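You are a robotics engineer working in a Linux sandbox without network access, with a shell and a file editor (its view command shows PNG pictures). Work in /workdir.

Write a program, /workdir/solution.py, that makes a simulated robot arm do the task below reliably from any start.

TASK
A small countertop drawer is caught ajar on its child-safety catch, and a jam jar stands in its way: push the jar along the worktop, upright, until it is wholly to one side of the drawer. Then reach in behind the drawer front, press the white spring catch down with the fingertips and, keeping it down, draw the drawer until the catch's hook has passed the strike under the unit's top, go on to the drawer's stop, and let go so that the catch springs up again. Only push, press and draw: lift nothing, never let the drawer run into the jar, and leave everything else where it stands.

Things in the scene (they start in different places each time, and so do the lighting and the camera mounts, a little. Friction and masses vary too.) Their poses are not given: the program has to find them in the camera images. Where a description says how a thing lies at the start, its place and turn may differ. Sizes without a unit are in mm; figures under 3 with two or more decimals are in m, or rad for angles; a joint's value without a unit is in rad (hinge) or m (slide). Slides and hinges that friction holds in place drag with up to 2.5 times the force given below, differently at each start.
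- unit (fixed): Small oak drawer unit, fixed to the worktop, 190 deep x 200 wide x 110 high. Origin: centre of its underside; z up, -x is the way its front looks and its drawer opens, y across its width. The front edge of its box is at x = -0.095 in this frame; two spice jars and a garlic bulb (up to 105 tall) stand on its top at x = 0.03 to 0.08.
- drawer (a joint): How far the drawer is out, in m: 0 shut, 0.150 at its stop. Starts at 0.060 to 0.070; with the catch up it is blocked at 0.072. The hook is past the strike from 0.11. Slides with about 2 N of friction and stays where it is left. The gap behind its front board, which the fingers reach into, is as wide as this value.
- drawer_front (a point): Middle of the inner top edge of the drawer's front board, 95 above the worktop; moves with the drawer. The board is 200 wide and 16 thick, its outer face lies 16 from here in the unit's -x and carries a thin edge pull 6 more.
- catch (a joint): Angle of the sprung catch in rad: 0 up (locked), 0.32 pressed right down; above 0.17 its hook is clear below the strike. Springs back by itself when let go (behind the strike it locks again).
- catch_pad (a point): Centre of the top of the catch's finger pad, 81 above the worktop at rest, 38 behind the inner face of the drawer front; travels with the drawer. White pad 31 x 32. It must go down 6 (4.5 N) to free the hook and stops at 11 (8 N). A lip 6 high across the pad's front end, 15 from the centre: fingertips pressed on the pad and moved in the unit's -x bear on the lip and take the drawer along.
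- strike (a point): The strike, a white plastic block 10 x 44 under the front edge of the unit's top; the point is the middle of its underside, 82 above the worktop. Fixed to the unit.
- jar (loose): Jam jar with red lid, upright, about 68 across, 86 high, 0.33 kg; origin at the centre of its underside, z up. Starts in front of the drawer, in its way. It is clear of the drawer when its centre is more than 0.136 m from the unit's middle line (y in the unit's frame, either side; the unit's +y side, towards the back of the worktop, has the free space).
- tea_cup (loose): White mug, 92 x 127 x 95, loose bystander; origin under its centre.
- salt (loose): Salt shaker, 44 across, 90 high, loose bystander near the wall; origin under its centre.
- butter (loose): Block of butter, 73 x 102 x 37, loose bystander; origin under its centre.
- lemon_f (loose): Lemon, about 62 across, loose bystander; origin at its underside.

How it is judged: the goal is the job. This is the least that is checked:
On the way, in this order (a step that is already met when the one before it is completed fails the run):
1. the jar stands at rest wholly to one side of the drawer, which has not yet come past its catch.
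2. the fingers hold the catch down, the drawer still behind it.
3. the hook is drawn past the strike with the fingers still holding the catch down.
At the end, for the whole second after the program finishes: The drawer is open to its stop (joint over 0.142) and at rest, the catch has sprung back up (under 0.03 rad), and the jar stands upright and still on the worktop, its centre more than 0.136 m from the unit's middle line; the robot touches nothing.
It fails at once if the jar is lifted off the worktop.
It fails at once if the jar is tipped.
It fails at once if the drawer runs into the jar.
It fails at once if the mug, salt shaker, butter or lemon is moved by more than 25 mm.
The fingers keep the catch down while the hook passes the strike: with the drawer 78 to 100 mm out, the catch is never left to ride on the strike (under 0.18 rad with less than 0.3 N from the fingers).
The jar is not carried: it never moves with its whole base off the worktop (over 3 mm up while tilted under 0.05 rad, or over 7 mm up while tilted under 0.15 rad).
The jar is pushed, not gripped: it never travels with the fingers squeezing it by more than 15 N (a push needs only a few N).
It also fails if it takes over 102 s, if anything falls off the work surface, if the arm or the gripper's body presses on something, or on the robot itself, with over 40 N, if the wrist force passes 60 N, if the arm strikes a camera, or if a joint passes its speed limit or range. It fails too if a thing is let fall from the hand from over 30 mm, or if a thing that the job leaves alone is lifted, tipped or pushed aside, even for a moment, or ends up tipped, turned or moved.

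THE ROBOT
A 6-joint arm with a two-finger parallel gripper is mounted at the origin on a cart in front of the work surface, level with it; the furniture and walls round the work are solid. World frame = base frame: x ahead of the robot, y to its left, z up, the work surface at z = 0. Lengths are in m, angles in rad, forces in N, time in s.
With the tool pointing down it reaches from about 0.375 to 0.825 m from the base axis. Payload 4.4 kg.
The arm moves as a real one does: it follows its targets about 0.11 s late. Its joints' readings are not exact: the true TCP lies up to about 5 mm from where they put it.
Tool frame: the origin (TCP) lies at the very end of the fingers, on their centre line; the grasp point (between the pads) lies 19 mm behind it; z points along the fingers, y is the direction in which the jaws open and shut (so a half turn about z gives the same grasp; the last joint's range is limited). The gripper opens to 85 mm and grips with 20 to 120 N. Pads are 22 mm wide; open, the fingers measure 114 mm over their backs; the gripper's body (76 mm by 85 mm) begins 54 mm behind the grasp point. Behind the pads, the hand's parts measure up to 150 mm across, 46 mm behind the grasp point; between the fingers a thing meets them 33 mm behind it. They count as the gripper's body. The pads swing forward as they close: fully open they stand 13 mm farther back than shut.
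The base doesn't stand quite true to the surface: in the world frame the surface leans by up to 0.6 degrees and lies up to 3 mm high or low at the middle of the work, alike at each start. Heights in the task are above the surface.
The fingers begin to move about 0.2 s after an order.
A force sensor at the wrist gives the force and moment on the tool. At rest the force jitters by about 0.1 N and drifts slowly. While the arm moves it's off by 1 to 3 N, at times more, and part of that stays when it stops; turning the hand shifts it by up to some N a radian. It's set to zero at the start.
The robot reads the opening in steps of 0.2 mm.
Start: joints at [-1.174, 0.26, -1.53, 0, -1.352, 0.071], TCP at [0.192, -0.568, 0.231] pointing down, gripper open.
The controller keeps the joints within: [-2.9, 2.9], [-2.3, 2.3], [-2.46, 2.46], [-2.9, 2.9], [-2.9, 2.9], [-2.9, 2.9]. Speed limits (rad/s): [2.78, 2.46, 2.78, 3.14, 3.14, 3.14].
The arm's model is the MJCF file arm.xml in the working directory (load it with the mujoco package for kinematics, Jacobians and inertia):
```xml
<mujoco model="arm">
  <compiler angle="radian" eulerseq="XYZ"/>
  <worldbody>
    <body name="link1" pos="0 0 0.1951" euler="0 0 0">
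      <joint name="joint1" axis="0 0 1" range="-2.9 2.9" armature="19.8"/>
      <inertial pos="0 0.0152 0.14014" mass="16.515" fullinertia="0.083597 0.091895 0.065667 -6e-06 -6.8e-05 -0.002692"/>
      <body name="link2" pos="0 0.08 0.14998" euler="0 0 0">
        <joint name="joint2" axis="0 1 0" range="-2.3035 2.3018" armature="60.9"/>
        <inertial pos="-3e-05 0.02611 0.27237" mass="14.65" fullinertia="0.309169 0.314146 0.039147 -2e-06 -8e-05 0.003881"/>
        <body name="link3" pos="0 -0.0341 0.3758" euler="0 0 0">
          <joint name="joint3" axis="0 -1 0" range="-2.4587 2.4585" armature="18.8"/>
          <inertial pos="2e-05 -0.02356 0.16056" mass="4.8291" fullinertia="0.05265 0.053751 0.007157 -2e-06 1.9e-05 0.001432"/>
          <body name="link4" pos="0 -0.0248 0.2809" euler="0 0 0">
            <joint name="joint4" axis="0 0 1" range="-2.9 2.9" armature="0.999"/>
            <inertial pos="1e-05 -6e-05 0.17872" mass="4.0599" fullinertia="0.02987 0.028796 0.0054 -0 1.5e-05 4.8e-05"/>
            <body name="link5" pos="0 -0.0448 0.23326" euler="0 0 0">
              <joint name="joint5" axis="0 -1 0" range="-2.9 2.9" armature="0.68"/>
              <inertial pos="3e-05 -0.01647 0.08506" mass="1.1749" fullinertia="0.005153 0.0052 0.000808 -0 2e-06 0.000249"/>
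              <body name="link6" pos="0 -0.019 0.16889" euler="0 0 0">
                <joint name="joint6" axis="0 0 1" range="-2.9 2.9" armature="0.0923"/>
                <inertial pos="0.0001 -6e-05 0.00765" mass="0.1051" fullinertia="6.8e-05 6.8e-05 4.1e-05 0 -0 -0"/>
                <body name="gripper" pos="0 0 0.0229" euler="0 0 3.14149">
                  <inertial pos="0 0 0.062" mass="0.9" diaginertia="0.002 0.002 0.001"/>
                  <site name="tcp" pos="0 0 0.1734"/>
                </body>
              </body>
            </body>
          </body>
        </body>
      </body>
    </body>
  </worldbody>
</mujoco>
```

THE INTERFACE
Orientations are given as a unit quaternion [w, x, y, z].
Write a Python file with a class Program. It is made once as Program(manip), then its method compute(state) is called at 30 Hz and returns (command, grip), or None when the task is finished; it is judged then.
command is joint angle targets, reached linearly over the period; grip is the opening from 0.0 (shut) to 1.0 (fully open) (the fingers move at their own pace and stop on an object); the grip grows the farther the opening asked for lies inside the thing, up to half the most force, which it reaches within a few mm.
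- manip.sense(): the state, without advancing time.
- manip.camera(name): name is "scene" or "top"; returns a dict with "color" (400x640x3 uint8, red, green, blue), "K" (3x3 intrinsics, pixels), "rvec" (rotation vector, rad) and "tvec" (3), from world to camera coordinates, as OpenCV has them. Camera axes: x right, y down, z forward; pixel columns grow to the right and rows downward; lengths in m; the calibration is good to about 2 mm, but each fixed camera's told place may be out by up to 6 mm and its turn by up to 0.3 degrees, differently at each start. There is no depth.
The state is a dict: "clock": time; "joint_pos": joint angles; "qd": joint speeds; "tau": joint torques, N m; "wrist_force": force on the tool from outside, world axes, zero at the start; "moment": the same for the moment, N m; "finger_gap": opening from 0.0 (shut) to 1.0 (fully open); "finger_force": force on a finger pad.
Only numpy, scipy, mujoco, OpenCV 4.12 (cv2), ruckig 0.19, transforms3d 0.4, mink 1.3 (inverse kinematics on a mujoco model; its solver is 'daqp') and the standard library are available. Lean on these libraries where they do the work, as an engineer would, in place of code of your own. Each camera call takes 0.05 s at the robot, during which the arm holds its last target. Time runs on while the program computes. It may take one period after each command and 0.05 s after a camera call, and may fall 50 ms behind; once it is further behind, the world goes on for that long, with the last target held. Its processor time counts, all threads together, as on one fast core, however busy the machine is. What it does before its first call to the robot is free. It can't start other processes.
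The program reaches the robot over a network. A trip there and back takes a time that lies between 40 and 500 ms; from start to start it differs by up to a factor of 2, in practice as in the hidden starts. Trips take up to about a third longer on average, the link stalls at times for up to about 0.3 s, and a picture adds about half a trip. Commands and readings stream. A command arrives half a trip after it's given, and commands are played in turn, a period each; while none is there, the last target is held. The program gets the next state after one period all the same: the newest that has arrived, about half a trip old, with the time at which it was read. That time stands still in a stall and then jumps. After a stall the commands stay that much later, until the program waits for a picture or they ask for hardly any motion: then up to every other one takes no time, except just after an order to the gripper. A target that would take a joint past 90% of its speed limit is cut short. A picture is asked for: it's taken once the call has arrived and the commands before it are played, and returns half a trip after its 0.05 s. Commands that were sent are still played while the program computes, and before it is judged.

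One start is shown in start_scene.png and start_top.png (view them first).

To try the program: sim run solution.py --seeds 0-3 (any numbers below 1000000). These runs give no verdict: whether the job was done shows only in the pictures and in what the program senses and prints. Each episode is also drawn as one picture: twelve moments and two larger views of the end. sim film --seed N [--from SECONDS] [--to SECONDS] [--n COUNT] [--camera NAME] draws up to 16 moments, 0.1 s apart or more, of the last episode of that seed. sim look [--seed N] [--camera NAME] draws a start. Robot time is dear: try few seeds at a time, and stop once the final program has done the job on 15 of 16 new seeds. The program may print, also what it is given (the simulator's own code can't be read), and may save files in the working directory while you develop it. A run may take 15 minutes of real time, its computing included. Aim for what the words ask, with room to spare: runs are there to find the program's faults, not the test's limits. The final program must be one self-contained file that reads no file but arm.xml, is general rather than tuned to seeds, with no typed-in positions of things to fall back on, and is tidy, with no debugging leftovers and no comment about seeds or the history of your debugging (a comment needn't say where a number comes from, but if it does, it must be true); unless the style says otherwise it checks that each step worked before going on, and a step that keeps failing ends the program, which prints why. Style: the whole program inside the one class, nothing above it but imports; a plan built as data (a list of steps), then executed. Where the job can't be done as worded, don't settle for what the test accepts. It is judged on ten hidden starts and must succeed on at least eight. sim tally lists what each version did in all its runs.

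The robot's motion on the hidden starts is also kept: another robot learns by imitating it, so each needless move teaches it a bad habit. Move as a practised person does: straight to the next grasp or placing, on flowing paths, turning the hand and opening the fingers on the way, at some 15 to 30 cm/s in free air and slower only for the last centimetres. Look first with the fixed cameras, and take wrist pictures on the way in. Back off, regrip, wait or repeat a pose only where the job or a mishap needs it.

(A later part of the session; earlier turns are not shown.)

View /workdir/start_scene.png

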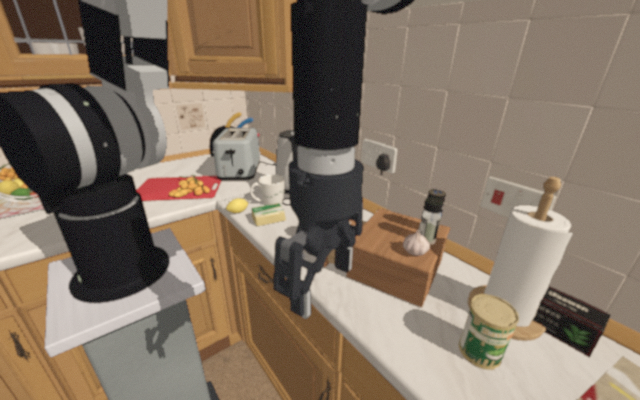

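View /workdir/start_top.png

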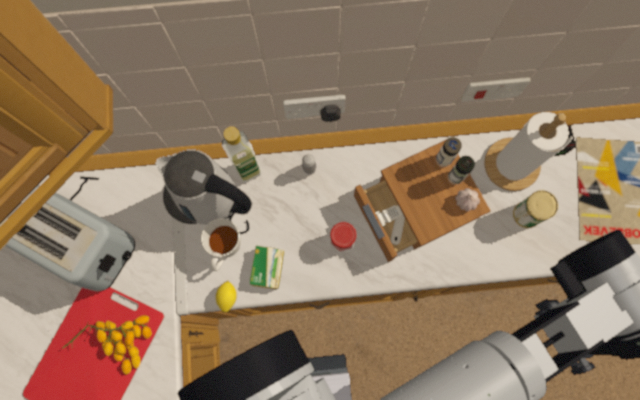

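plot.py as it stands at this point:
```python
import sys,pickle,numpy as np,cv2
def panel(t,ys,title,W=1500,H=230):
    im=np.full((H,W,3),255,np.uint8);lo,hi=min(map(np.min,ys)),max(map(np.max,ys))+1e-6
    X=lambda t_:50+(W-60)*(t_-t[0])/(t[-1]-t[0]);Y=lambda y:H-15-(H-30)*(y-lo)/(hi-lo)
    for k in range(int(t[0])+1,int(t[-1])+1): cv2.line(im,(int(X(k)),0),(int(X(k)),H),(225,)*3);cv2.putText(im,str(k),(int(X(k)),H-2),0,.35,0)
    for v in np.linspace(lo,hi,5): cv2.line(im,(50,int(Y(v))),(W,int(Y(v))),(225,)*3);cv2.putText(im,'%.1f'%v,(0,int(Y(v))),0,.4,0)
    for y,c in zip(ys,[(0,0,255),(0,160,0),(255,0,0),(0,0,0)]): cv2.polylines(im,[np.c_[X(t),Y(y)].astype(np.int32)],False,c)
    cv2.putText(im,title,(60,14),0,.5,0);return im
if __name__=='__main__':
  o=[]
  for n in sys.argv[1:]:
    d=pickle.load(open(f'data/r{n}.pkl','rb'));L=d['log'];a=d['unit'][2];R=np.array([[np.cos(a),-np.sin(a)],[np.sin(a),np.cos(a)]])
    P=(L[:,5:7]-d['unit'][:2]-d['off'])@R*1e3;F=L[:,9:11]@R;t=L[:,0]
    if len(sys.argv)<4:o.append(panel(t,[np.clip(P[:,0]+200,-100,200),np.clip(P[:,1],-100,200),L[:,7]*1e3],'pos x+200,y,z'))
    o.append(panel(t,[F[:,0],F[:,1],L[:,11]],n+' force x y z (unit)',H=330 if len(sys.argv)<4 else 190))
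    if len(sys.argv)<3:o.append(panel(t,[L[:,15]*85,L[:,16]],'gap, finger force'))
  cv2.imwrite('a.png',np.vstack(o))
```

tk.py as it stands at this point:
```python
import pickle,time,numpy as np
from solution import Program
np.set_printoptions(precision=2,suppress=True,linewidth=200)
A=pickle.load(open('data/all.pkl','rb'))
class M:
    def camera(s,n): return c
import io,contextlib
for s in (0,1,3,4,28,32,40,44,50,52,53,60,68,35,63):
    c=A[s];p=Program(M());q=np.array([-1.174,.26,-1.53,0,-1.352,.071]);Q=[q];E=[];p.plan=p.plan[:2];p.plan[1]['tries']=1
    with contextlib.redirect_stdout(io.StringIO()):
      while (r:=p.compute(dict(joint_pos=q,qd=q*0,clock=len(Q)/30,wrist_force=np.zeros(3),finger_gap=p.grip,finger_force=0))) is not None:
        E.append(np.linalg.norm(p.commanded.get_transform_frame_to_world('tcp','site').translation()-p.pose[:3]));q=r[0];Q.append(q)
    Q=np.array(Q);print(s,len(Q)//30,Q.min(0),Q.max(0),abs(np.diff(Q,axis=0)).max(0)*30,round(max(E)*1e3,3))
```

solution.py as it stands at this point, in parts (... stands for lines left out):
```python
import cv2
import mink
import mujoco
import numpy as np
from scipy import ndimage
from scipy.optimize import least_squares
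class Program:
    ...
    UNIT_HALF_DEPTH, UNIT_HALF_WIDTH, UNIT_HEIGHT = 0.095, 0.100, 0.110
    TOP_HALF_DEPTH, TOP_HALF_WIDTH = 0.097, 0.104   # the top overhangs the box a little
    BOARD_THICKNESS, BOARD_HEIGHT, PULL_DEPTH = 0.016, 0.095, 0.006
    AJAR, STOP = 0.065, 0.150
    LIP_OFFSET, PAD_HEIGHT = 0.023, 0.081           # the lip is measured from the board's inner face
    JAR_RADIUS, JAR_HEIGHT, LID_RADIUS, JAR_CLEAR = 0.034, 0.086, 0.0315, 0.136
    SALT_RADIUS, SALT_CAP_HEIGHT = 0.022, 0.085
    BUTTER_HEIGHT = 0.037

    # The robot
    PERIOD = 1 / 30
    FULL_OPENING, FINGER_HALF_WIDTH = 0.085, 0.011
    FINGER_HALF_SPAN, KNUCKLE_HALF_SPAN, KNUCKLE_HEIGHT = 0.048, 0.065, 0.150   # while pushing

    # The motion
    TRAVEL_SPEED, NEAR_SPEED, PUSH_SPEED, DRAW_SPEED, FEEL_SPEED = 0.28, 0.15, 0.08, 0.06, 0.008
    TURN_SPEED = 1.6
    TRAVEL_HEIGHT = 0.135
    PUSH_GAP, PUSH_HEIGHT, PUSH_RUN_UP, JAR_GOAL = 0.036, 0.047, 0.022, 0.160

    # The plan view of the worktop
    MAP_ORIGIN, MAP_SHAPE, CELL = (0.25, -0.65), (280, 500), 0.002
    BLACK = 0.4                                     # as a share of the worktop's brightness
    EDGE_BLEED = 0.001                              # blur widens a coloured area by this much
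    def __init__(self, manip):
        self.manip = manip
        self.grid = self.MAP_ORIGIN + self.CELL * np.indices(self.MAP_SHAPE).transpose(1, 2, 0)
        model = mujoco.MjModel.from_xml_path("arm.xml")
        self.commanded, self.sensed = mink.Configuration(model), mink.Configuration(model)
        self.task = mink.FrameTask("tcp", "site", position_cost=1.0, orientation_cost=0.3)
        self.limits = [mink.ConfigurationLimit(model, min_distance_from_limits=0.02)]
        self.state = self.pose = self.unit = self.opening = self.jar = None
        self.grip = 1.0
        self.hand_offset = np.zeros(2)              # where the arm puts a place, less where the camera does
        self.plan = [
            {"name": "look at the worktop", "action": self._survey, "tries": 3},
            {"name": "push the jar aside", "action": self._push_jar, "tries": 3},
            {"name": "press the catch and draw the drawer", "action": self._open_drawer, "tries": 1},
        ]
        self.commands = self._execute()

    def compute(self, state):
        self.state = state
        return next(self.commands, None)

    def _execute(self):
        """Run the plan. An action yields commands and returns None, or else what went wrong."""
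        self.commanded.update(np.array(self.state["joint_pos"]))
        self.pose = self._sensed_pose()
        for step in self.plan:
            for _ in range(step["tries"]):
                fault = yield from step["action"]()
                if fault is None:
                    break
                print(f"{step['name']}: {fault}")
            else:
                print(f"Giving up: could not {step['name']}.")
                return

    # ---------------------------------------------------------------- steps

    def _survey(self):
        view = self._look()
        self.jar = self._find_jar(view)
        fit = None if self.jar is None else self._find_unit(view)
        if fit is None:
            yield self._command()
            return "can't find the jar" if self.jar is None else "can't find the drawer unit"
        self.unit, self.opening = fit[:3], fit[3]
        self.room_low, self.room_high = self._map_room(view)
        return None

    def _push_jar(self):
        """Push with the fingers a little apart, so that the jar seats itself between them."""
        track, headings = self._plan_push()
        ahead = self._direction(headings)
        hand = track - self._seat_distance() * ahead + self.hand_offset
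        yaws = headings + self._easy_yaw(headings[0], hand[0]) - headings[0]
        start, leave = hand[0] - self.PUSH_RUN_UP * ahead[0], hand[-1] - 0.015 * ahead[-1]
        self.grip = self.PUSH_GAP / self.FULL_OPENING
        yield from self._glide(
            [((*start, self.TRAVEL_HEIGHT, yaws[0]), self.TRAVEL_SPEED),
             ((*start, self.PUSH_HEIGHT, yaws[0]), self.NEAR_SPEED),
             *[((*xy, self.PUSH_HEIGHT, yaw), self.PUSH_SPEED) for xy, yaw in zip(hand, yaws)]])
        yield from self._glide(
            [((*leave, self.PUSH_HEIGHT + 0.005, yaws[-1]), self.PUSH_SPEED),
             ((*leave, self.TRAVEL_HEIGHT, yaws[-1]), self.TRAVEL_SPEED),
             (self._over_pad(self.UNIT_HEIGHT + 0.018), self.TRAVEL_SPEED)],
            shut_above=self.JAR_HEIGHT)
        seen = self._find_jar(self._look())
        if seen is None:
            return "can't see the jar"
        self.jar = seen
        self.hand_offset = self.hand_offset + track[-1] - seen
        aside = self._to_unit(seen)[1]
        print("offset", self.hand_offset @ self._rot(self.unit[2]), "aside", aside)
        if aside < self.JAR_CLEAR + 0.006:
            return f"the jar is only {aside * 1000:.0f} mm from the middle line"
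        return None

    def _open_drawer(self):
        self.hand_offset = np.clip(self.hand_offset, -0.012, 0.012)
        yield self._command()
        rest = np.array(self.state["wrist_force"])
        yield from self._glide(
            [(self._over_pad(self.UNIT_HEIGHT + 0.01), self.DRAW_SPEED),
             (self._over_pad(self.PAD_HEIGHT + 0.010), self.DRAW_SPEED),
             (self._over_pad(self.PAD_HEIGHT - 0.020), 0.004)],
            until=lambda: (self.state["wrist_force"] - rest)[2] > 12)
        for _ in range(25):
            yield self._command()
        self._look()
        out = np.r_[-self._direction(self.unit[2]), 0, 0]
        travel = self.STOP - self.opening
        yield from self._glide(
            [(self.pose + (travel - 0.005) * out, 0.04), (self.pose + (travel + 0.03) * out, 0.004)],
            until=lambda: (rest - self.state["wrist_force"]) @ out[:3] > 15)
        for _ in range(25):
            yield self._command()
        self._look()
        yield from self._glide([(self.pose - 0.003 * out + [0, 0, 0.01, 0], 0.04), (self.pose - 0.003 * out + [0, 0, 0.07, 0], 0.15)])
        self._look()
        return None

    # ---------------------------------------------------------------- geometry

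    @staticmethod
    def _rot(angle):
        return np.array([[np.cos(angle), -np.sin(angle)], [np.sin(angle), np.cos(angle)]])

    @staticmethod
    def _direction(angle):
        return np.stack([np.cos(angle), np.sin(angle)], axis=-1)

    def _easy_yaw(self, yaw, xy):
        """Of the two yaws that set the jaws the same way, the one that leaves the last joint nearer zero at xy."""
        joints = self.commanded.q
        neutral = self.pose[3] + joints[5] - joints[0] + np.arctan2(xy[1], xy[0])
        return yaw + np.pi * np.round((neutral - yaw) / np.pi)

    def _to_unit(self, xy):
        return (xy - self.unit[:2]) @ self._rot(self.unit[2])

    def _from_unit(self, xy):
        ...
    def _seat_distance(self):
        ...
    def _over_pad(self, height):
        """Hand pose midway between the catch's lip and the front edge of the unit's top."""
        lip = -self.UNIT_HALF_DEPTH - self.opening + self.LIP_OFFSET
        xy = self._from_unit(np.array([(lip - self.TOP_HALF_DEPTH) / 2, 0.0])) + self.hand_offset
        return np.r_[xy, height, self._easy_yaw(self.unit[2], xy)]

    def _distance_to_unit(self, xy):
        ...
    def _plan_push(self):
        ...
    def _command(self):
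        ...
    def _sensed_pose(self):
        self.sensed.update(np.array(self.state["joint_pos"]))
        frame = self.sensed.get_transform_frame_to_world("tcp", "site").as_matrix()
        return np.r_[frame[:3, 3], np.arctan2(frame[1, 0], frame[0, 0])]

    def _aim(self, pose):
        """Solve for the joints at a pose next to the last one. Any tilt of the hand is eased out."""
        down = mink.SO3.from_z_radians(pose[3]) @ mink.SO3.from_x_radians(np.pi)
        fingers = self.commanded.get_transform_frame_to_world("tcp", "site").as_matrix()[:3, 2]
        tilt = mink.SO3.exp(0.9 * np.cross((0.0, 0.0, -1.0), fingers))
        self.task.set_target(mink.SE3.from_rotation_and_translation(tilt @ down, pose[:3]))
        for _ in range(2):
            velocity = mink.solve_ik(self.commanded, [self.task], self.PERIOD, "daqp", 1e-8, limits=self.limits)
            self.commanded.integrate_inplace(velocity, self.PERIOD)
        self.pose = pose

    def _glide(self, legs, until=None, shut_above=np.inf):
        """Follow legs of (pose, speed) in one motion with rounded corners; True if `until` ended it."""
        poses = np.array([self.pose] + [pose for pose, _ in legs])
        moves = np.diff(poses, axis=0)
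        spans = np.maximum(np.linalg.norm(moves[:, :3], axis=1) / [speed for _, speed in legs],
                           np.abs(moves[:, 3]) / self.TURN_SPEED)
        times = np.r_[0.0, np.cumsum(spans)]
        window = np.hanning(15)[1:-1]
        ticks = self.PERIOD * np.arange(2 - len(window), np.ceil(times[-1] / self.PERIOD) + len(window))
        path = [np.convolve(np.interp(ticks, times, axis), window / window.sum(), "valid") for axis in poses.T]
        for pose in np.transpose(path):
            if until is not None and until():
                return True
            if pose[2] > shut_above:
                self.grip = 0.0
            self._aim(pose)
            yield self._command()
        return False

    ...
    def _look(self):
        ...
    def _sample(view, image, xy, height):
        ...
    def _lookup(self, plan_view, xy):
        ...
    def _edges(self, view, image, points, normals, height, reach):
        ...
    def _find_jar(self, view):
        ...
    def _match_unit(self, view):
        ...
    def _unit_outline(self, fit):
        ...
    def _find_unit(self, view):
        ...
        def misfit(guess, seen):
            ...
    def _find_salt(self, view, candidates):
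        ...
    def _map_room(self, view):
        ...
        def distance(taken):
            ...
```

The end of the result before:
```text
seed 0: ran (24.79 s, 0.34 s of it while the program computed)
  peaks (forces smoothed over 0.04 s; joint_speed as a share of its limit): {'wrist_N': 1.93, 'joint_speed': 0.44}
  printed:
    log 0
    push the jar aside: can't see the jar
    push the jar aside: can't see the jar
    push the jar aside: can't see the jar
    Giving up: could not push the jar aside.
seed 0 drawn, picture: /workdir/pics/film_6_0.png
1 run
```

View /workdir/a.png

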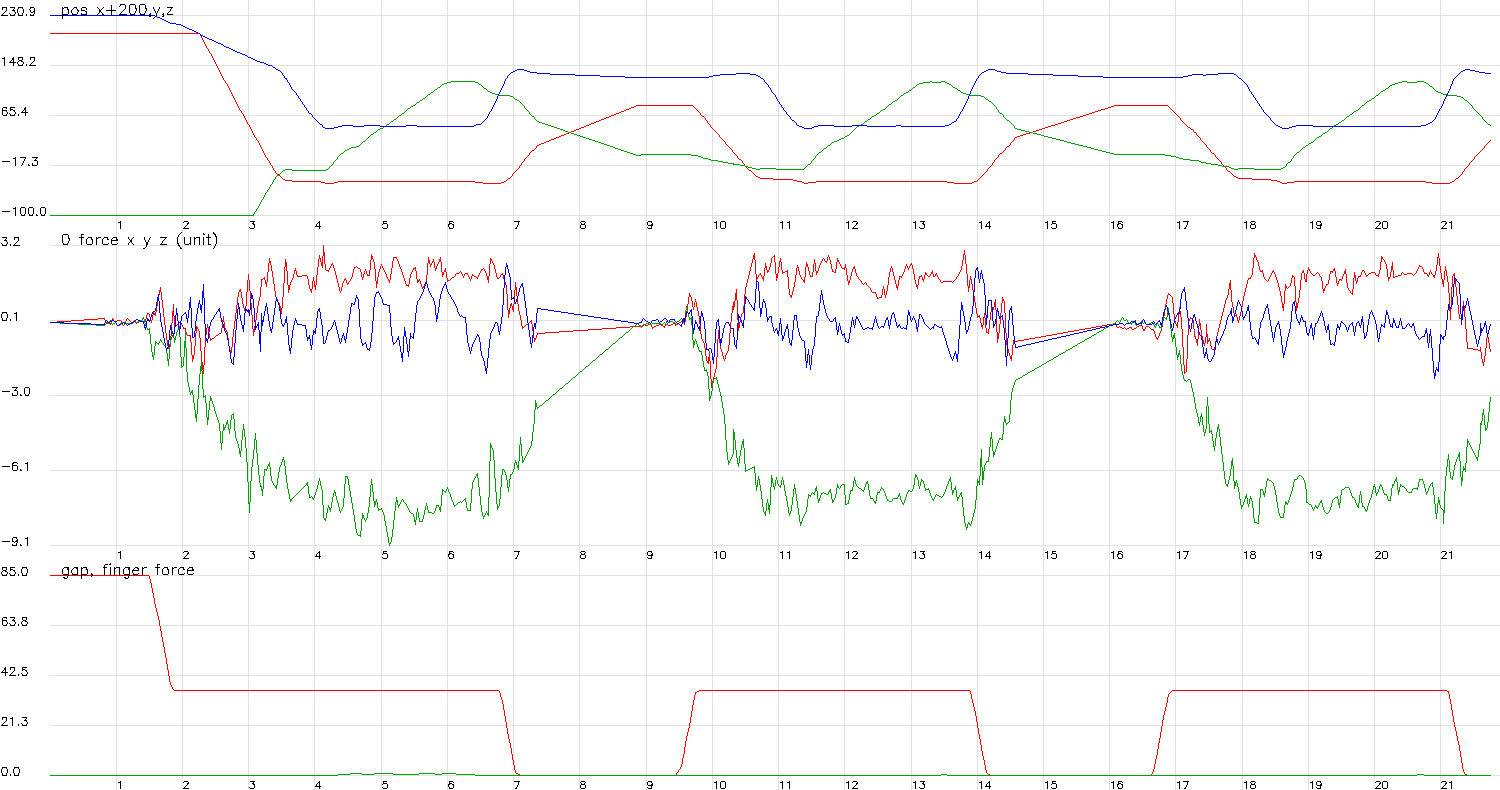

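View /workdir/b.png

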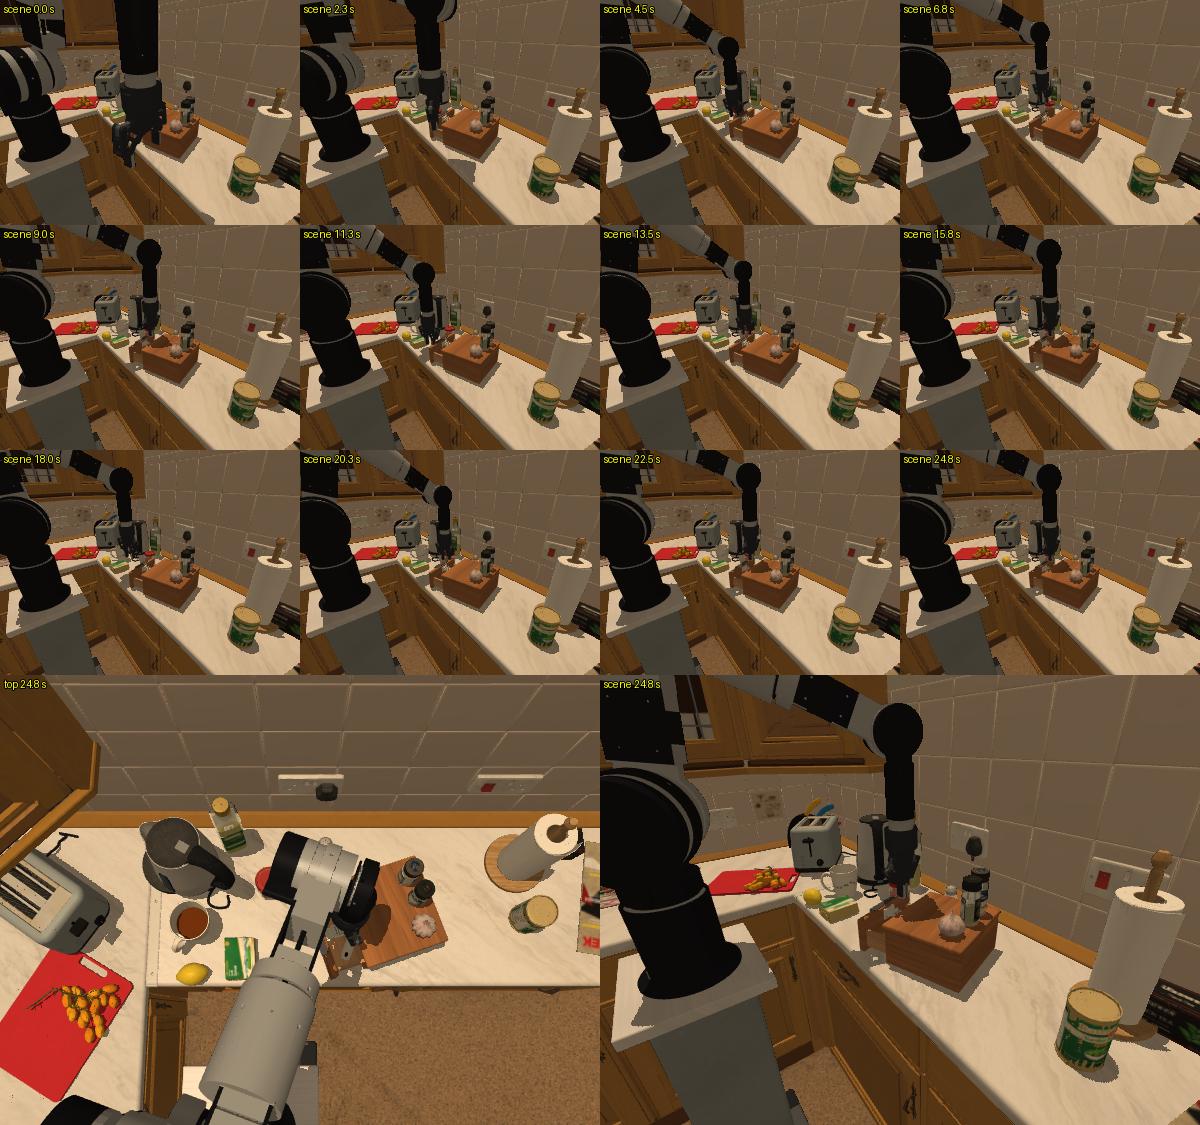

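```bash
cd /workdir; cat > t3.py <<'E'
import pickle,numpy as np,cv2
from solution import Program
d=pickle.load(open('data/r0.pkl','rb'));L=d['log'];i=np.argmin(abs(L[:,0]-9.2));h=L[i,5:8];print(h)
c=dict(d['pics'][1]);c['R']=cv2.Rodrigues(c['rvec'])[0]
a=np.arctan2(h[1],h[0]);g=np.stack(np.meshgrid(np.arange(.15,-.3,-.0005),np.arange(.2,-.1,-.0005),indexing='ij'),-1)
im=Program._sample(c,c['color'],g@Program._rot(a).T+h[:2],h[2]+.365)[...,::-1].copy()
for y in (0,.05,.1,.15):cv2.line(im,(int((.2-y)/.0005),0),(int((.2-y)/.0005),900),(255,0,0))
cv2.imwrite('a.png',np.hstack([im,cv2.resize(d['pics'][2]['color'][100:280,220:420,::-1],None,fx=5,fy=5,interpolation=cv2.INTER_CUBIC)]))
E
python t3.py
```

View /workdir/a.png

```text
[ 0.46572837 -0.21362963  0.12711752]
```

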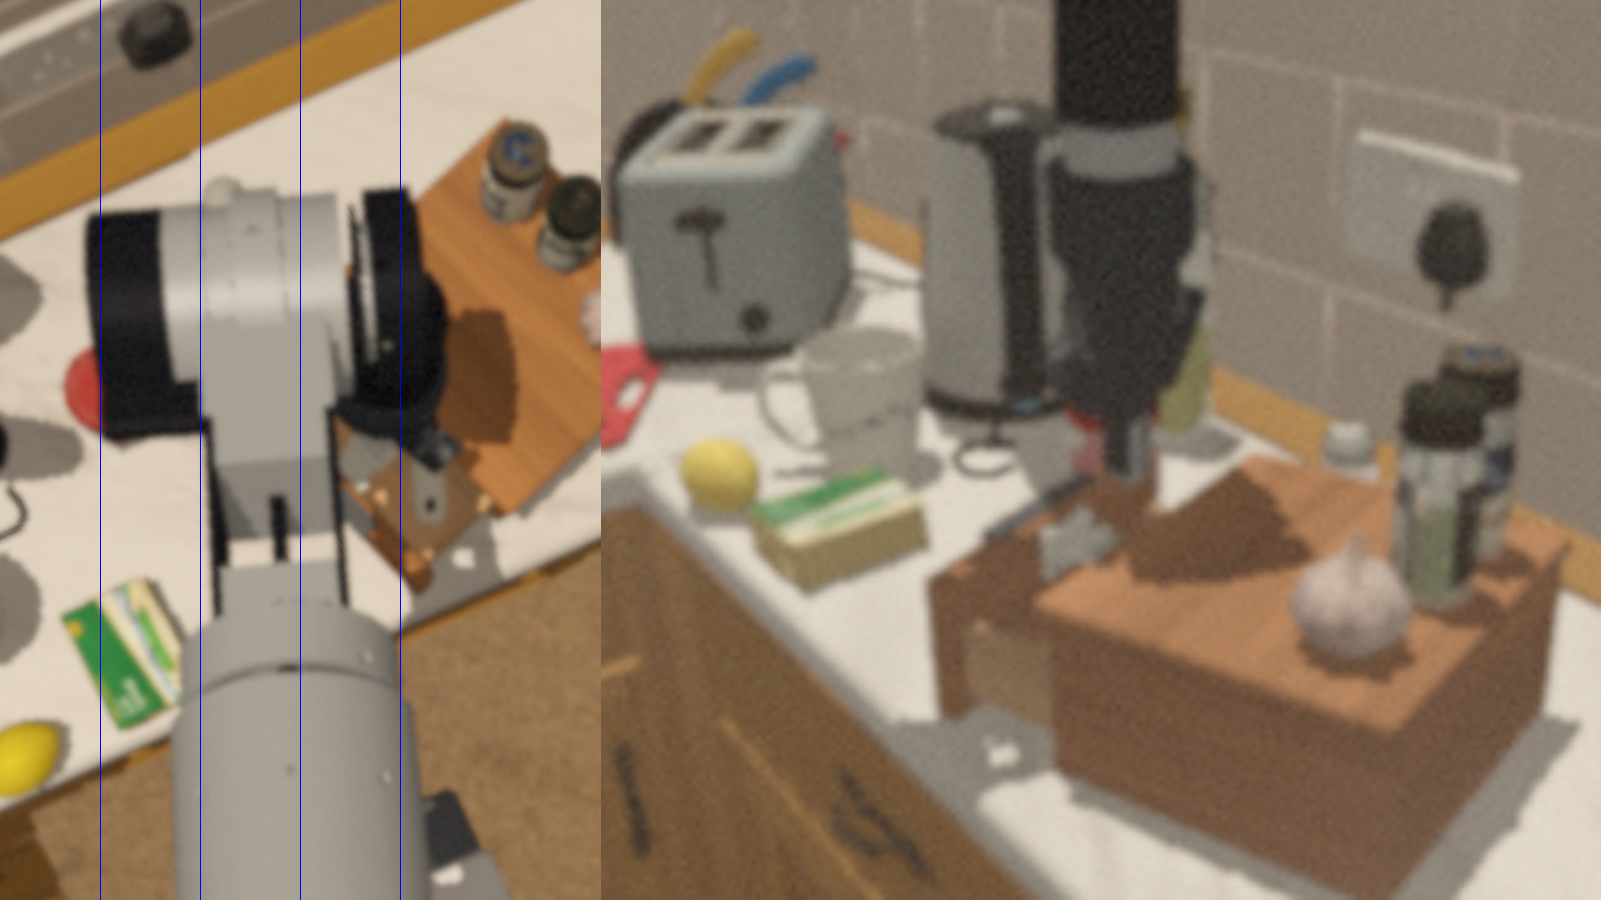

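```bash
cd /workdir; python - <<'E'
s=open('solution.py').read()
a=s.index("        self.plan = [");b=s.index("    # ---------------------------------------------------------------- geometry")
s=s[:a]+'''        self.plan = [
            {"name": "survey the worktop", "action": self._survey, "steps_back": 0},
            {"name": "push the jar aside", "action": self._push_jar, "steps_back": 0},
            {"name": "look at the jar", "action": self._sight_jar, "steps_back": 0},
            {"name": "get the jar clear", "action": self._check_jar, "steps_back": 2},
            {"name": "press the catch", "action": self._open_drawer, "steps_back": 0},
        ]
        self.commands = self._execute()

    def compute(self, state):
        self.state = state
        return next(self.commands, None)

    def _execute(self):
        """Run the plan. An action yields commands and returns None, or else what went wrong."""
        self.commanded.update(np.array(self.state["joint_pos"]))
        self.pose = self._sensed_pose()
        index, failures = 0, [0] * len(self.plan)
        while index < len(self.plan):
            step = self.plan[index]
            fault = yield from step["action"]()
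            if fault is None:
                index += 1
                continue
            print(f"Failed to {step['name']}: {fault}.")
            failures[index] += 1
            if failures[index] == self.TRIES:
                print("Giving up.")
                return
            index -= step["steps_back"]

    # ---------------------------------------------------------------- steps

    def _survey(self):
        yield self._command()
        view = self._look()
        self.jar = self._find_jar(view)
        if self.jar is None:
            return "can't find the jar"
        fit = self._find_unit(view)
        if fit is None:
            return "can't find the drawer unit"
        self.unit, self.opening = fit[:3], fit[3]
        self.eye = -view["R"].T @ view["tvec"]
        self.room_low, self.room_high = self._map_room(view)
        return None

    def _push_jar(self):
        """Push with the fingers a little apart, so that the jar seats itself between them."""
        track, headings = self._plan_push()
        ahead = self._direction(headings)
        hand = track - self._seat_distance() * ahead + self.hand_offset
        yaws = headings + self._easy_yaw(headings[0], hand[0]) - headings[0]
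        start, leave = hand[0] - self.PUSH_RUN_UP * ahead[0], hand[-1] - 0.015 * ahead[-1]
        self.grip = self.PUSH_GAP / self.FULL_OPENING
        yield from self._glide(
            [(self._upright(start, self.TRAVEL_HEIGHT, yaws[0]), self.TRAVEL_SPEED),
             (self._upright(start, self.PUSH_HEIGHT + 0.015, yaws[0]), self.NEAR_SPEED),
             (self._upright(start, self.PUSH_HEIGHT, yaws[0]), self.PUSH_SPEED),
             *[(self._upright(xy, self.PUSH_HEIGHT, yaw), self.PUSH_SPEED) for xy, yaw in zip(hand, yaws)]])
        self.jar = track[-1]
        yield from self._glide(
            [(self._upright(leave, self.PUSH_HEIGHT + 0.005, yaws[-1]), self.PUSH_SPEED),
             (self._upright(leave, self.TRAVEL_HEIGHT, yaws[-1]), self.NEAR_SPEED),
             (self._hover(0.008), self.TRAVEL_SPEED)],
            shut_above=self.JAR_HEIGHT)
        return None

    def _sight_jar(self):
        """The jar stands where the fingers left it, so seeing it ties the camera to the hand."""
        seen = self._find_jar(self._look())
        if seen is None:
            yield from self._glide([(self.pose + (0.0, 0.0, 0.0, 0.0, 0.15), self.NEAR_SPEED)])
            return "its lid is out of sight"
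        self.hand_offset = self.hand_offset + self.jar - seen
        self.jar = seen
        print("offset", self.hand_offset @ self._rot(self.unit[2]), "lean", self.pose[4])
        return None

    def _check_jar(self):
        yield self._command()
        aside = self._to_unit(self.jar)[1]
        if aside < self.JAR_CLEAR + 0.006:
            return f"it is only {aside * 1000:.0f} mm from the middle line"
        return None

    def _open_drawer(self):
        yield self._command()
        rest = np.array(self.state["wrist_force"])
        yield from self._glide(
            [(self._over_pad(self.UNIT_HEIGHT + 0.005), self.DRAW_SPEED),
             (self._over_pad(self.PAD_HEIGHT + 0.010), self.DRAW_SPEED),
             (self._over_pad(self.PAD_HEIGHT - 0.020), 0.004)],
            until=lambda: (self.state["wrist_force"] - rest)[2] > 7)
        for _ in range(25):
            yield self._command()
        self._look()
        out = np.r_[-self._direction(self.unit[2]), 0, 0, 0]
        travel = self.STOP - self.opening
        yield from self._glide(
            [(self.pose + (travel - 0.005) * out, 0.04), (self.pose + (travel + 0.03) * out, 0.004)],
            until=lambda: (rest - self.state["wrist_force"]) @ out[:3] > 15)
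        for _ in range(25):
            yield self._command()
        self._look()
        yield from self._glide([(self.pose - 0.003 * out + [0, 0, 0.01, 0, 0], 0.02), (self.pose - 0.003 * out + [0, 0, 0.07, 0, 0], 0.15)])
        self._look()
        return None

'''+s[b:]
s=s.replace('''        return np.r_[xy, height, self._easy_yaw(self.unit[2], xy)]
''','''        return self._upright(xy, height, self._easy_yaw(self.unit[2], xy))

    def _hover(self, spare):
        """Over the pad, leaning just enough that the wrist doesn't hide the jar from the top camera."""
        pose = self._over_pad(self.TRAVEL_HEIGHT)
        share = (self.eye[2] - pose[2] - self.WRIST_HEIGHT) / (self.eye[2] - self.JAR_HEIGHT)
        sight_line = self.eye[:2] + share * (self.jar - self.eye[:2])
        left = self._direction(np.arctan2(pose[1], pose[0]) + np.pi / 2)
        hidden = self.WRIST_OVERHANG + share * self.LID_RADIUS + spare - (sight_line - pose[:2]) @ left
        pose[4] = max(hidden, 0.0) / self.WRIST_HEIGHT
        return pose
''')
s=s.replace('''    def _easy_yaw(''','''    @staticmethod
    def _upright(xy, height, yaw):
        return np.r_[xy, height, yaw, 0.0]

    def _easy_yaw(''')
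s=s.replace("np.arctan2(frame[1, 0], frame[0, 0])]","np.arctan2(frame[1, 0], frame[0, 0]), 0.0]")
a=s.index('        """Solve for the joints');b=s.index("        for _ in range(2):")
s=s[:a]+'''        """Solve for the joints at a pose next to the last one."""
        lean = mink.SO3.exp(pose[4] * np.r_[pose[:2] / np.linalg.norm(pose[:2]), 0.0])
        rotation = lean @ mink.SO3.from_z_radians(pose[3]) @ mink.SO3.from_x_radians(np.pi)
        self.task.set_target(mink.SE3.from_rotation_and_translation(rotation, pose[:3]))
'''+s[b:]
s=s.replace('''        spans = np.maximum(np.linalg.norm(moves[:, :3], axis=1) / [speed for _, speed in legs],
                           np.abs(moves[:, 3]) / self.TURN_SPEED)
''','''        spans = np.max([np.linalg.norm(moves[:, :3], axis=1) / [speed for _, speed in legs],
                        np.abs(moves[:, 3]) / self.TURN_SPEED, np.abs(moves[:, 4]) / self.LEAN_SPEED], axis=0)
''')
s=s.replace("    TURN_SPEED = 1.6\n","    TURN_SPEED, LEAN_SPEED = 1.8, 0.5\n    TRIES = 3\n").replace("0.28, 0.15, 0.08","0.28, 0.20, 0.08")
s=s.replace("    FINGER_HALF_SPAN, K","    WRIST_HEIGHT, WRIST_OVERHANG = 0.365, 0.157     # above the TCP, and to its left seen from the base\n    FINGER_HALF_SPAN, K")
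open('solution.py','w').write(s)
s=open('wrap.txt').read()
s=s.replace("s.pose,s._sensed_pose()","s.pose[:4],s._sensed_pose()[:4]")
open('wrap.txt','w').write(s)
E
sed -i "s/;p.plan\[1\]\['tries'\]=1//; s/round(max(E)\*1e3,3))/round(max(E)*1e3,3),p.pose[4].round(2))/" tk.py; python tk.py && (cat solution.py; echo SCENE=1; cat wrap.txt) > dev.py && sim run dev.py --seeds 0; python plot.py 1; cp pics/$(ls -t pics | head -1) b.png
```

View /workdir/a.png

View /workdir/b.png

```text
0 6 [-1.17 -0.19 -2.21 -0.   -1.35 -0.47] [-0.02  0.32 -1.53  0.13 -0.93  0.77] [0.68 0.46 0.62 0.15 0.47 1.29] 0.0 0.12
1 6 [-1.17 -0.27 -2.3  -0.   -1.35 -0.62] [ 0.04  0.26 -1.53  0.18 -0.93  0.42] [0.78 0.49 0.65 0.3  0.49 0.79] 0.0 0.16
3 6 [-1.17 -0.15 -2.21 -0.   -1.35 -0.93] [-0.15  0.26 -1.53  0.09 -0.93  0.45] [0.65 0.44 0.62 0.11 0.47 1.34] 0.0 0.09
4 6 [-1.17  0.01 -2.   -0.   -1.35 -1.2 ] [-0.13  0.4  -1.53  0.02 -0.95  0.72] [0.57 0.34 0.5  0.02 0.41 1.52] 0.0 0.02
28 6 [-1.17  0.02 -1.92 -0.   -1.35 -0.89] [-0.04  0.45 -1.53  0.07 -0.96  0.79] [0.56 0.33 0.48 0.06 0.4  1.45] 0.0 0.06
32 6 [-1.17 -0.18 -2.12 -0.   -1.35 -0.69] [ 0.04  0.38 -1.53  0.18 -0.93  0.7 ] [0.67 0.45 0.6  0.18 0.44 1.37] 0.0 0.17
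40 7 [-1.17 -0.   -2.01 -0.   -1.35 -0.99] [-0.07  0.43 -1.53  0.06 -0.94  0.75] [0.58 0.35 0.51 0.05 0.42 1.48] 0.0 0.05
44 6 [-1.17 -0.02 -2.09 -0.   -1.35 -1.3 ] [-0.29  0.34 -1.53  0.11 -0.93  0.22] [0.55 0.36 0.58 0.12 0.44 1.4 ] 0.0 0.1
50 6 [-1.17 -0.2  -2.26 -0.   -1.35 -1.  ] [-0.02  0.26 -1.53  0.12 -0.93  0.43] [0.68 0.46 0.64 0.14 0.48 1.31] 0.0 0.11
52 7 [-1.17  0.02 -1.98 -0.   -1.35 -1.02] [-0.12  0.49 -1.53  0.04 -0.95  0.77] [0.56 0.33 0.5  0.03 0.41 1.51] 0.0 0.04
53 6 [-1.17 -0.22 -2.25 -0.   -1.35 -0.67] [ 0.    0.26 -1.53  0.17 -0.93  0.4 ] [0.7  0.47 0.63 0.23 0.48 1.14] 0.0 0.16
60 6 [-1.17 -0.17 -2.22 -0.   -1.35 -0.9 ] [-0.05  0.26 -1.53  0.14 -0.93  0.36] [0.67 0.45 0.62 0.18 0.47 1.21] 0.0 0.13
68 7 [-1.17 -0.23 -2.28 -0.   -1.35 -0.78] [ 0.02  0.28 -1.53  0.15 -0.93  0.56] [0.71 0.47 0.65 0.17 0.49 1.26] 0.0 0.14
35 6 [-1.17 -0.05 -2.12 -0.   -1.35 -1.18] [-0.24  0.34 -1.53  0.09 -0.93  0.27] [0.59 0.38 0.58 0.11 0.44 1.39] 0.0 0.08
63 6 [-1.17 -0.11 -2.18 -0.   -1.35 -0.98] [-0.21  0.27 -1.53  0.07 -0.93  0.45] [0.62 0.42 0.62 0.09 0.46 1.37] 0.0 0.07
seed 0: ran (29.51 s, 0.39 s of it while the program computed)
  peaks (forces smoothed over 0.04 s; joint_speed as a share of its limit): {'wrist_N': 50.94, 'joint_speed': 0.4}
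  printed:
    log 1
    offset [-0.00128533 -0.00394144] lean 0.11619223915917314
seed 0 drawn, picture: /workdir/pics/film_7_0.png
1 run
```

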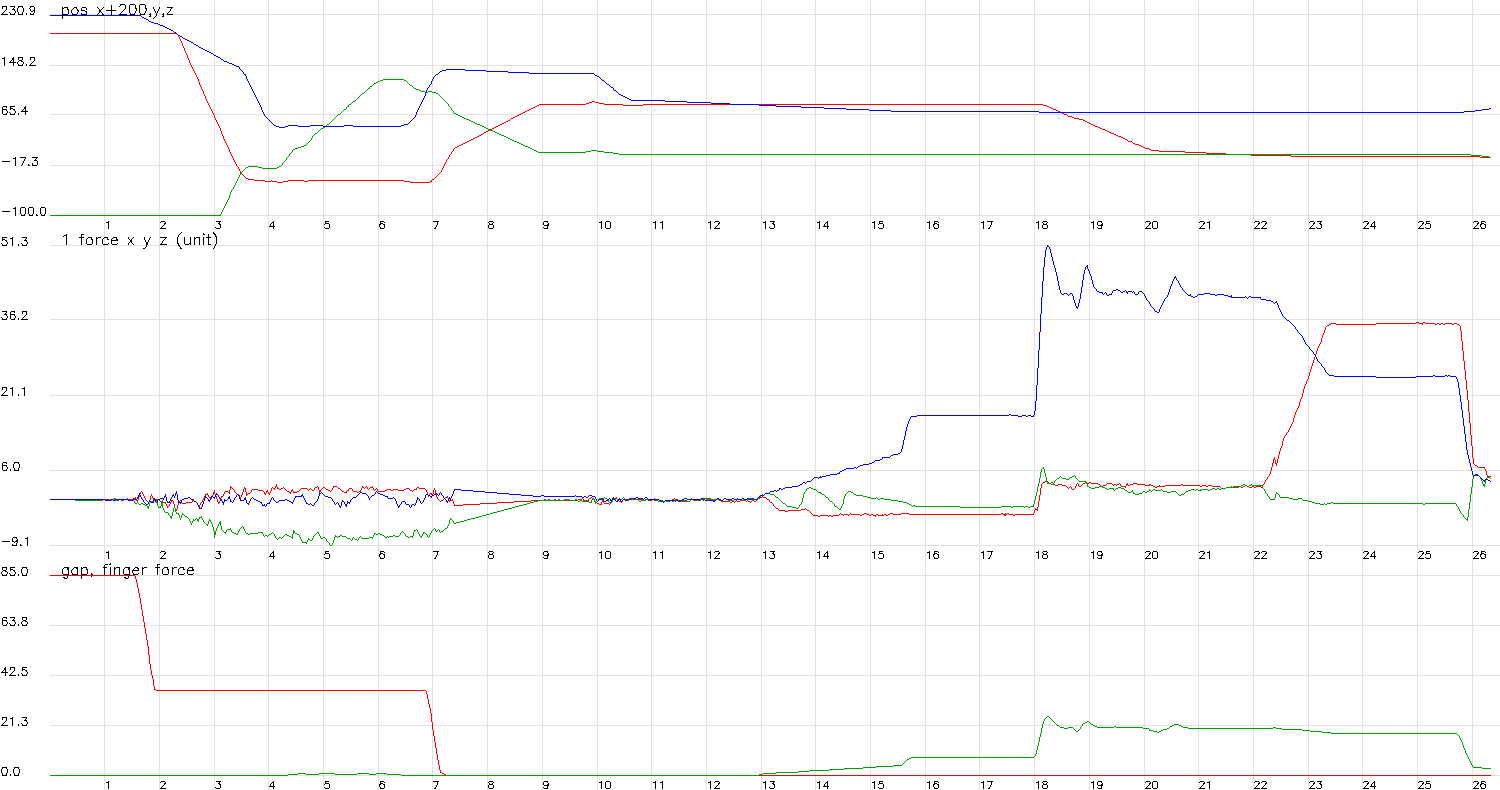

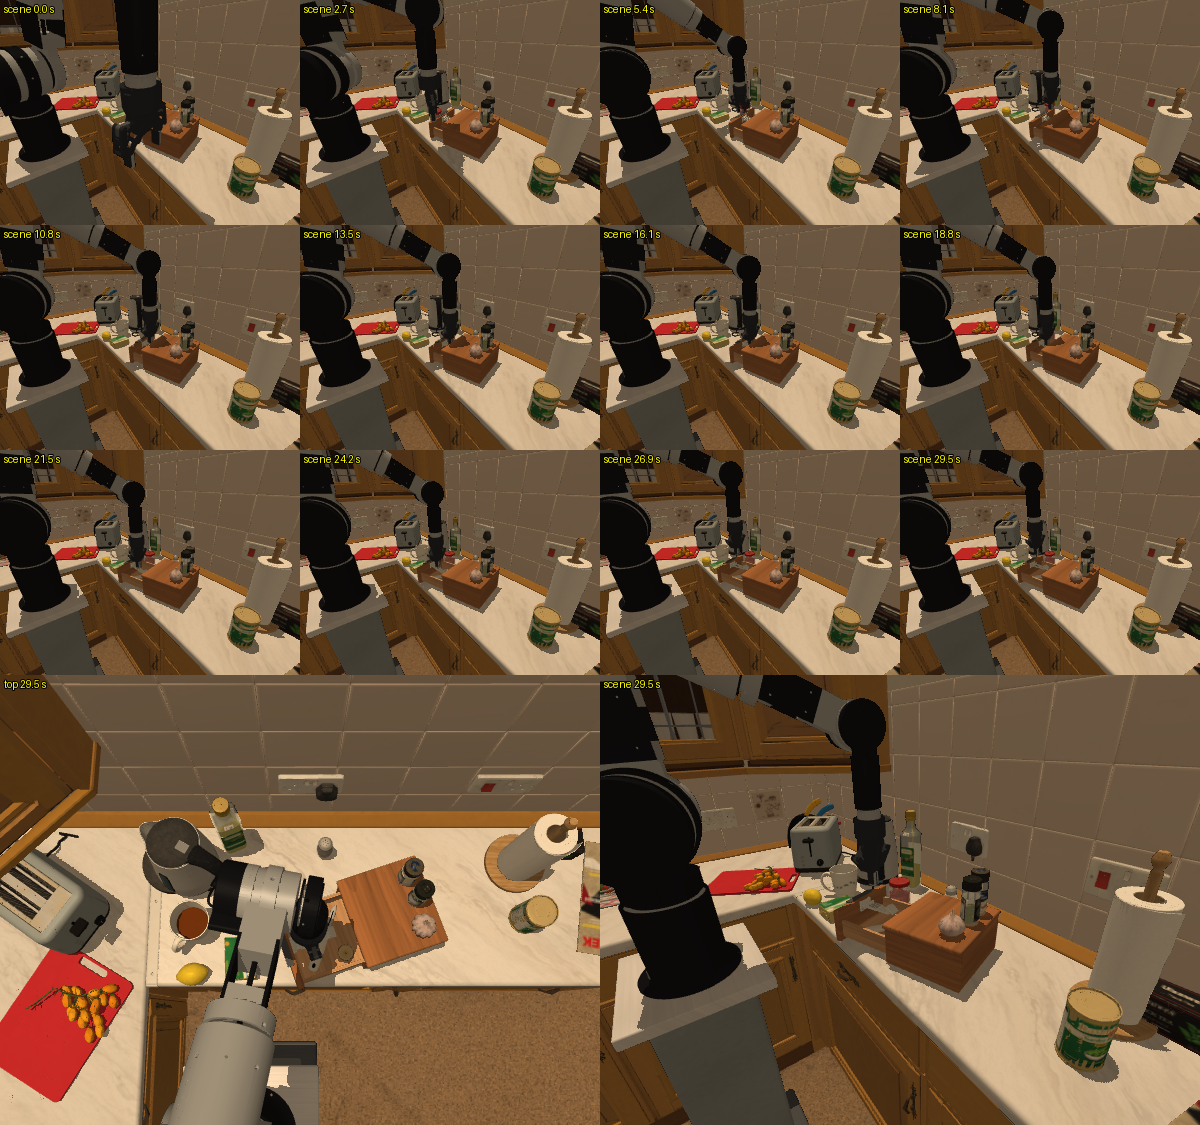

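```bash
cd /workdir; cat > num.py <<'E'
import sys,pickle,numpy as np
np.set_printoptions(precision=2,suppress=True,linewidth=200,floatmode='fixed')
d=pickle.load(open(f'data/r{sys.argv[1]}.pkl','rb'));L=d['log'];a=d['unit'][2];R=np.array([[np.cos(a),-np.sin(a)],[np.sin(a),np.cos(a)]])
f=lambda P:np.c_[(P[:,:2]-d['unit'][:2]-d['off'])@R+[.095+d['q'],0],P[:,2]]*1e3
C=f(L[:,1:4]);S=f(L[:,5:8]);F=np.c_[L[:,9:11]@R,L[:,11]];print(d['q'])
for i in np.where((L[:,0]>float(sys.argv[2]))&(L[:,0]<float(sys.argv[3])))[0][::int(sys.argv[4])]: print('%.2f'%L[i,0],C[i],S[i],F[i],'%.1f'%L[i,16])
E
python num.py 1 9 27 5
```

```text
0.06630087746116728
9.05 [ 44.93   3.93 134.92] [ 44.76   3.61 134.60] [-0.03 -0.11  0.61] 0.0
9.22 [ 44.73   3.32 131.87] [ 44.76   3.63 134.61] [-0.00 -0.14  0.58] 0.0
9.42 [ 44.18   1.64 123.25] [ 44.77   3.64 134.62] [-0.11 -0.03  0.61] 0.0
9.57 [ 43.74   0.27 113.40] [ 44.77   3.64 134.63] [-0.09 -0.04  0.64] 0.0
9.70 [ 43.65   0.00 103.43] [ 44.77   3.64 134.63] [ 0.07 -0.16  0.75] 0.0
9.89 [43.65 -0.00 94.43] [ 48.10   5.99 134.50] [ 0.40 -0.58  0.95] 0.0
10.04 [43.65 -0.00 90.61] [ 46.37   5.19 126.92] [-0.85  0.19  0.01] 0.0
10.23 [43.65 -0.00 89.83] [ 43.74   3.17 113.69] [-1.03 -0.50  0.22] 0.0
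10.32 [43.65 -0.00 89.16] [ 43.50   1.80 106.70] [0.11 0.20 0.10] 0.0
10.48 [43.65 -0.00 88.50] [43.22  0.49 95.89] [0.04 0.40 0.05] 0.0
10.75 [43.65 -0.00 87.83] [43.05  0.01 89.49] [-0.00 -0.17  0.36] 0.0
10.89 [43.65 -0.00 87.16] [43.40  0.41 89.49] [ 0.02 -0.01  0.44] 0.0
11.05 [43.65 -0.00 86.50] [43.72  0.78 89.49] [-0.12  0.17  0.08] 0.0
11.25 [43.65 -0.00 85.83] [43.28  0.22 88.56] [-0.11 -0.17 -0.11] 0.0
11.41 [43.65 -0.00 85.16] [43.50  0.49 88.46] [ 0.17 -0.12 -0.06] 0.0
11.56 [43.65 -0.00 84.50] [43.49  0.48 87.58] [-0.10 -0.28  0.11] 0.0
11.73 [43.65 -0.00 83.83] [43.41  0.38 86.32] [0.10 0.20 0.05] 0.0
11.91 [43.65 -0.00 83.16] [43.54  0.54 85.92] [0.00 0.05 0.18] 0.0
12.02 [43.65 -0.00 82.50] [43.59  0.61 85.73] [ 0.18  0.11 -0.20] 0.0
12.17 [43.65 -0.00 81.83] [43.36 -0.30 84.61] [-0.02 -0.01 -0.19] 0.0
12.41 [43.65 -0.00 81.16] [43.63 -0.30 83.64] [-0.42 -0.21 -0.02] 0.0
12.57 [43.65 -0.00 80.50] [43.79 -0.10 83.17] [-0.29  0.13  0.18] 0.0
12.72 [43.65 -0.00 79.83] [43.95  0.09 82.78] [-0.29  0.05  0.13] 0.0
12.91 [43.65 -0.00 79.16] [44.11  0.29 82.21] [-0.08  0.06  0.06] 0.0
13.08 [43.65 -0.00 78.50] [43.62 -0.32 80.93] [0.39 1.36 1.28] 0.5
13.24 [43.65 -0.00 77.83] [43.61 -0.31 80.39] [-1.35  0.77  1.80] 0.8
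13.33 [43.65 -0.00 77.16] [43.64 -0.28 80.11] [-2.10 -0.02  2.12] 1.0
13.47 [43.65 -0.00 76.50] [43.74 -0.16 79.65] [-2.30 -1.37  2.53] 1.1
13.75 [43.65 -0.00 75.83] [43.90  0.05 78.63] [-2.00 -0.33  3.23] 1.4
13.92 [43.65 -0.00 75.16] [43.72 -0.15 77.68] [-2.76  2.23  3.94] 1.8
14.08 [43.65 -0.00 74.50] [43.75 -0.12 77.17] [-3.21  1.39  4.72] 2.0
14.22 [43.65 -0.00 73.83] [43.81 -0.05 76.69] [-3.29  0.30  4.84] 2.1
14.36 [43.65 -0.00 73.16] [43.88  0.02 76.25] [-3.08 -1.32  5.18] 2.3
14.53 [43.65 -0.00 72.50] [43.78 -0.09 75.40] [-3.05  0.74  6.14] 2.6
14.65 [43.65 -0.00 71.83] [43.72 -0.16 74.78] [-2.94  1.50  6.32] 2.8
14.81 [43.65 -0.00 71.16] [43.77 -0.11 74.28] [-3.09  0.86  6.92] 3.0
15.08 [43.65 -0.00 70.63] [43.77 -0.11 73.20] [-3.26  0.37  7.83] 3.4
15.22 [43.65 -0.00 70.63] [43.77 -0.10 72.66] [-3.08  0.19  8.53] 3.6
15.39 [43.65 -0.00 70.63] [43.78 -0.09 72.03] [-2.78 -0.06  8.98] 3.8
15.57 [43.65 -0.00 70.63] [43.79 -0.09 71.33] [-2.75 -0.44  9.82] 4.1
15.74 [43.65 -0.00 70.63] [43.83 -0.05 70.95] [-2.89 -1.04 16.76] 7.4
15.89 [43.64 -0.00 70.63] [43.84 -0.04 70.94] [-2.89 -1.30 16.95] 7.5
17.47 [42.28 -0.00 70.63] [43.84 -0.04 70.94] [-2.82 -1.39 16.96] 7.5
17.61 [36.97 -0.00 70.63] [43.84 -0.04 70.94] [-3.18 -1.42 17.01] 7.5
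17.84 [30.32 -0.00 70.63] [43.84 -0.04 70.94] [-3.06 -1.36 16.92] 7.5
17.98 [23.65 -0.00 70.63] [43.84 -0.04 70.94] [-3.01 -1.39 16.87] 7.5
18.16 [16.98 -0.00 70.63] [42.99 -0.41 69.58] [ 3.57  6.42 45.71] 22.2
18.34 [10.32 -0.00 70.63] [36.58 -0.31 69.50] [ 3.33  3.03 47.61] 22.8
18.51 [ 3.65 -0.00 70.63] [29.62 -0.40 69.73] [ 2.88  4.39 41.42] 20.0
18.69 [-3.02  0.00 70.63] [22.47 -0.45 69.71] [ 2.15  4.67 41.27] 20.0
18.86 [-9.68 -0.00 70.63] [18.55 -0.42 69.66] [ 2.81  3.74 42.26] 20.5
18.98 [-16.35  -0.00  70.63] [14.04 -0.43 69.44] [ 3.23  2.68 46.71] 22.7
19.14 [-23.02  -0.00  70.63] [ 7.16 -0.45 69.64] [ 3.20  2.57 41.90] 20.2
19.33 [-29.63   0.00  70.63] [-0.59 -0.49 69.62] [ 3.22  2.15 41.21] 20.3
19.50 [-34.45  -0.00  70.63] [-7.28 -0.50 69.58] [ 2.95  2.35 42.28] 20.4
19.69 [-35.85  -0.00  70.63] [-15.00  -0.53  69.57] [ 3.19  1.76 41.66] 20.2
19.85 [-36.51  -0.00  70.63] [-21.37  -0.55  69.56] [ 3.27  1.17 41.27] 20.2
20.02 [-37.18  -0.00  70.63] [-28.19  -0.58  69.56] [ 2.87  1.45 40.98] 19.8
20.18 [-37.85  -0.00  70.63] [-32.05  -0.61  69.67] [ 2.78  1.98 38.57] 18.5
20.32 [-38.51  -0.00  70.63] [-33.21  -0.61  69.64] [ 2.74  2.02 38.86] 18.8
20.52 [-39.18  -0.00  70.63] [-33.77  -0.61  69.43] [ 2.90  1.61 43.86] 21.1
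20.68 [-39.85  -0.00  70.63] [-34.32  -0.58  69.47] [ 3.07  1.00 42.71] 20.6
20.85 [-40.51  -0.00  70.63] [-35.04  -0.63  69.54] [ 2.93  1.98 41.34] 19.8
21.00 [-41.18  -0.00  70.63] [-35.66  -0.64  69.53] [ 2.82  1.79 41.30] 19.9
21.04 [-41.85  -0.00  70.63] [-35.83  -0.64  69.53] [ 2.76  1.86 41.42] 20.0
21.21 [-42.51  -0.00  70.63] [-36.50  -0.64  69.52] [ 2.85  2.02 41.42] 19.9
21.41 [-43.18  -0.00  70.63] [-37.32  -0.66  69.53] [ 2.29  2.27 41.43] 19.8
21.64 [-43.85  -0.00  70.63] [-38.27  -0.67  69.54] [ 2.49  2.61 40.77] 19.8
21.82 [-44.51  -0.00  70.63] [-39.02  -0.68  69.54] [ 2.72  3.02 40.74] 19.7
21.99 [-45.18  -0.00  70.63] [-39.70  -0.69  69.54] [ 2.73  2.84 40.81] 19.6
22.15 [-45.85  -0.00  70.63] [-40.35  -0.70  69.54] [ 2.52  2.84 40.43] 19.6
22.32 [-46.51  -0.00  70.63] [-40.89  -0.56  69.54] [ 5.27 -0.02 40.09] 19.7
22.52 [-47.18  -0.00  70.63] [-41.02  -0.59  69.59] [11.11  0.48 37.38] 19.5
22.69 [-47.71  -0.00  70.63] [-41.11  -0.58  69.63] [14.98  0.28 35.51] 19.3
22.86 [-47.71  -0.00  70.63] [-41.24  -0.55  69.67] [19.98  0.20 33.32] 19.2
22.98 [-47.71  -0.00  70.63] [-41.32  -0.53  69.72] [23.69 -0.23 31.33] 18.8
23.19 [-47.71  -0.00  70.63] [-41.49  -0.51  69.79] [30.79 -0.79 27.95] 18.4
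23.36 [-47.71  -0.00  70.63] [-41.60  -0.50  69.85] [35.19 -0.79 25.54] 18.0
23.52 [-47.71  -0.00  70.63] [-41.60  -0.50  69.87] [35.33 -0.82 24.86] 17.7
25.12 [-47.52  -0.00  71.29] [-41.60  -0.50  69.87] [35.67 -0.92 24.92] 17.7
25.29 [-46.75  -0.00  73.83] [-41.60  -0.50  69.87] [35.54 -0.73 25.02] 17.7
25.48 [-45.80  -0.00  77.02] [-41.60  -0.50  69.87] [35.41 -0.68 24.79] 17.7
25.64 [-44.98  -0.00  83.46] [-41.60  -0.50  69.88] [35.36 -0.78 24.79] 17.7
25.75 [-44.72  -0.00 102.45] [-41.58  -0.47  69.96] [35.37 -1.57 23.32] 16.9
25.92 [-44.71  -0.00 126.37] [-41.54  -0.19  70.98] [21.28 -4.14  9.24] 7.8
26.15 [-44.71  -0.00 139.39] [-42.89  -2.32  73.39] [6.59 4.44 4.43] 3.1
26.32 [-44.71  -0.00 140.63] [-43.98  -4.23  75.48] [4.62 4.33 3.70] 2.6
```

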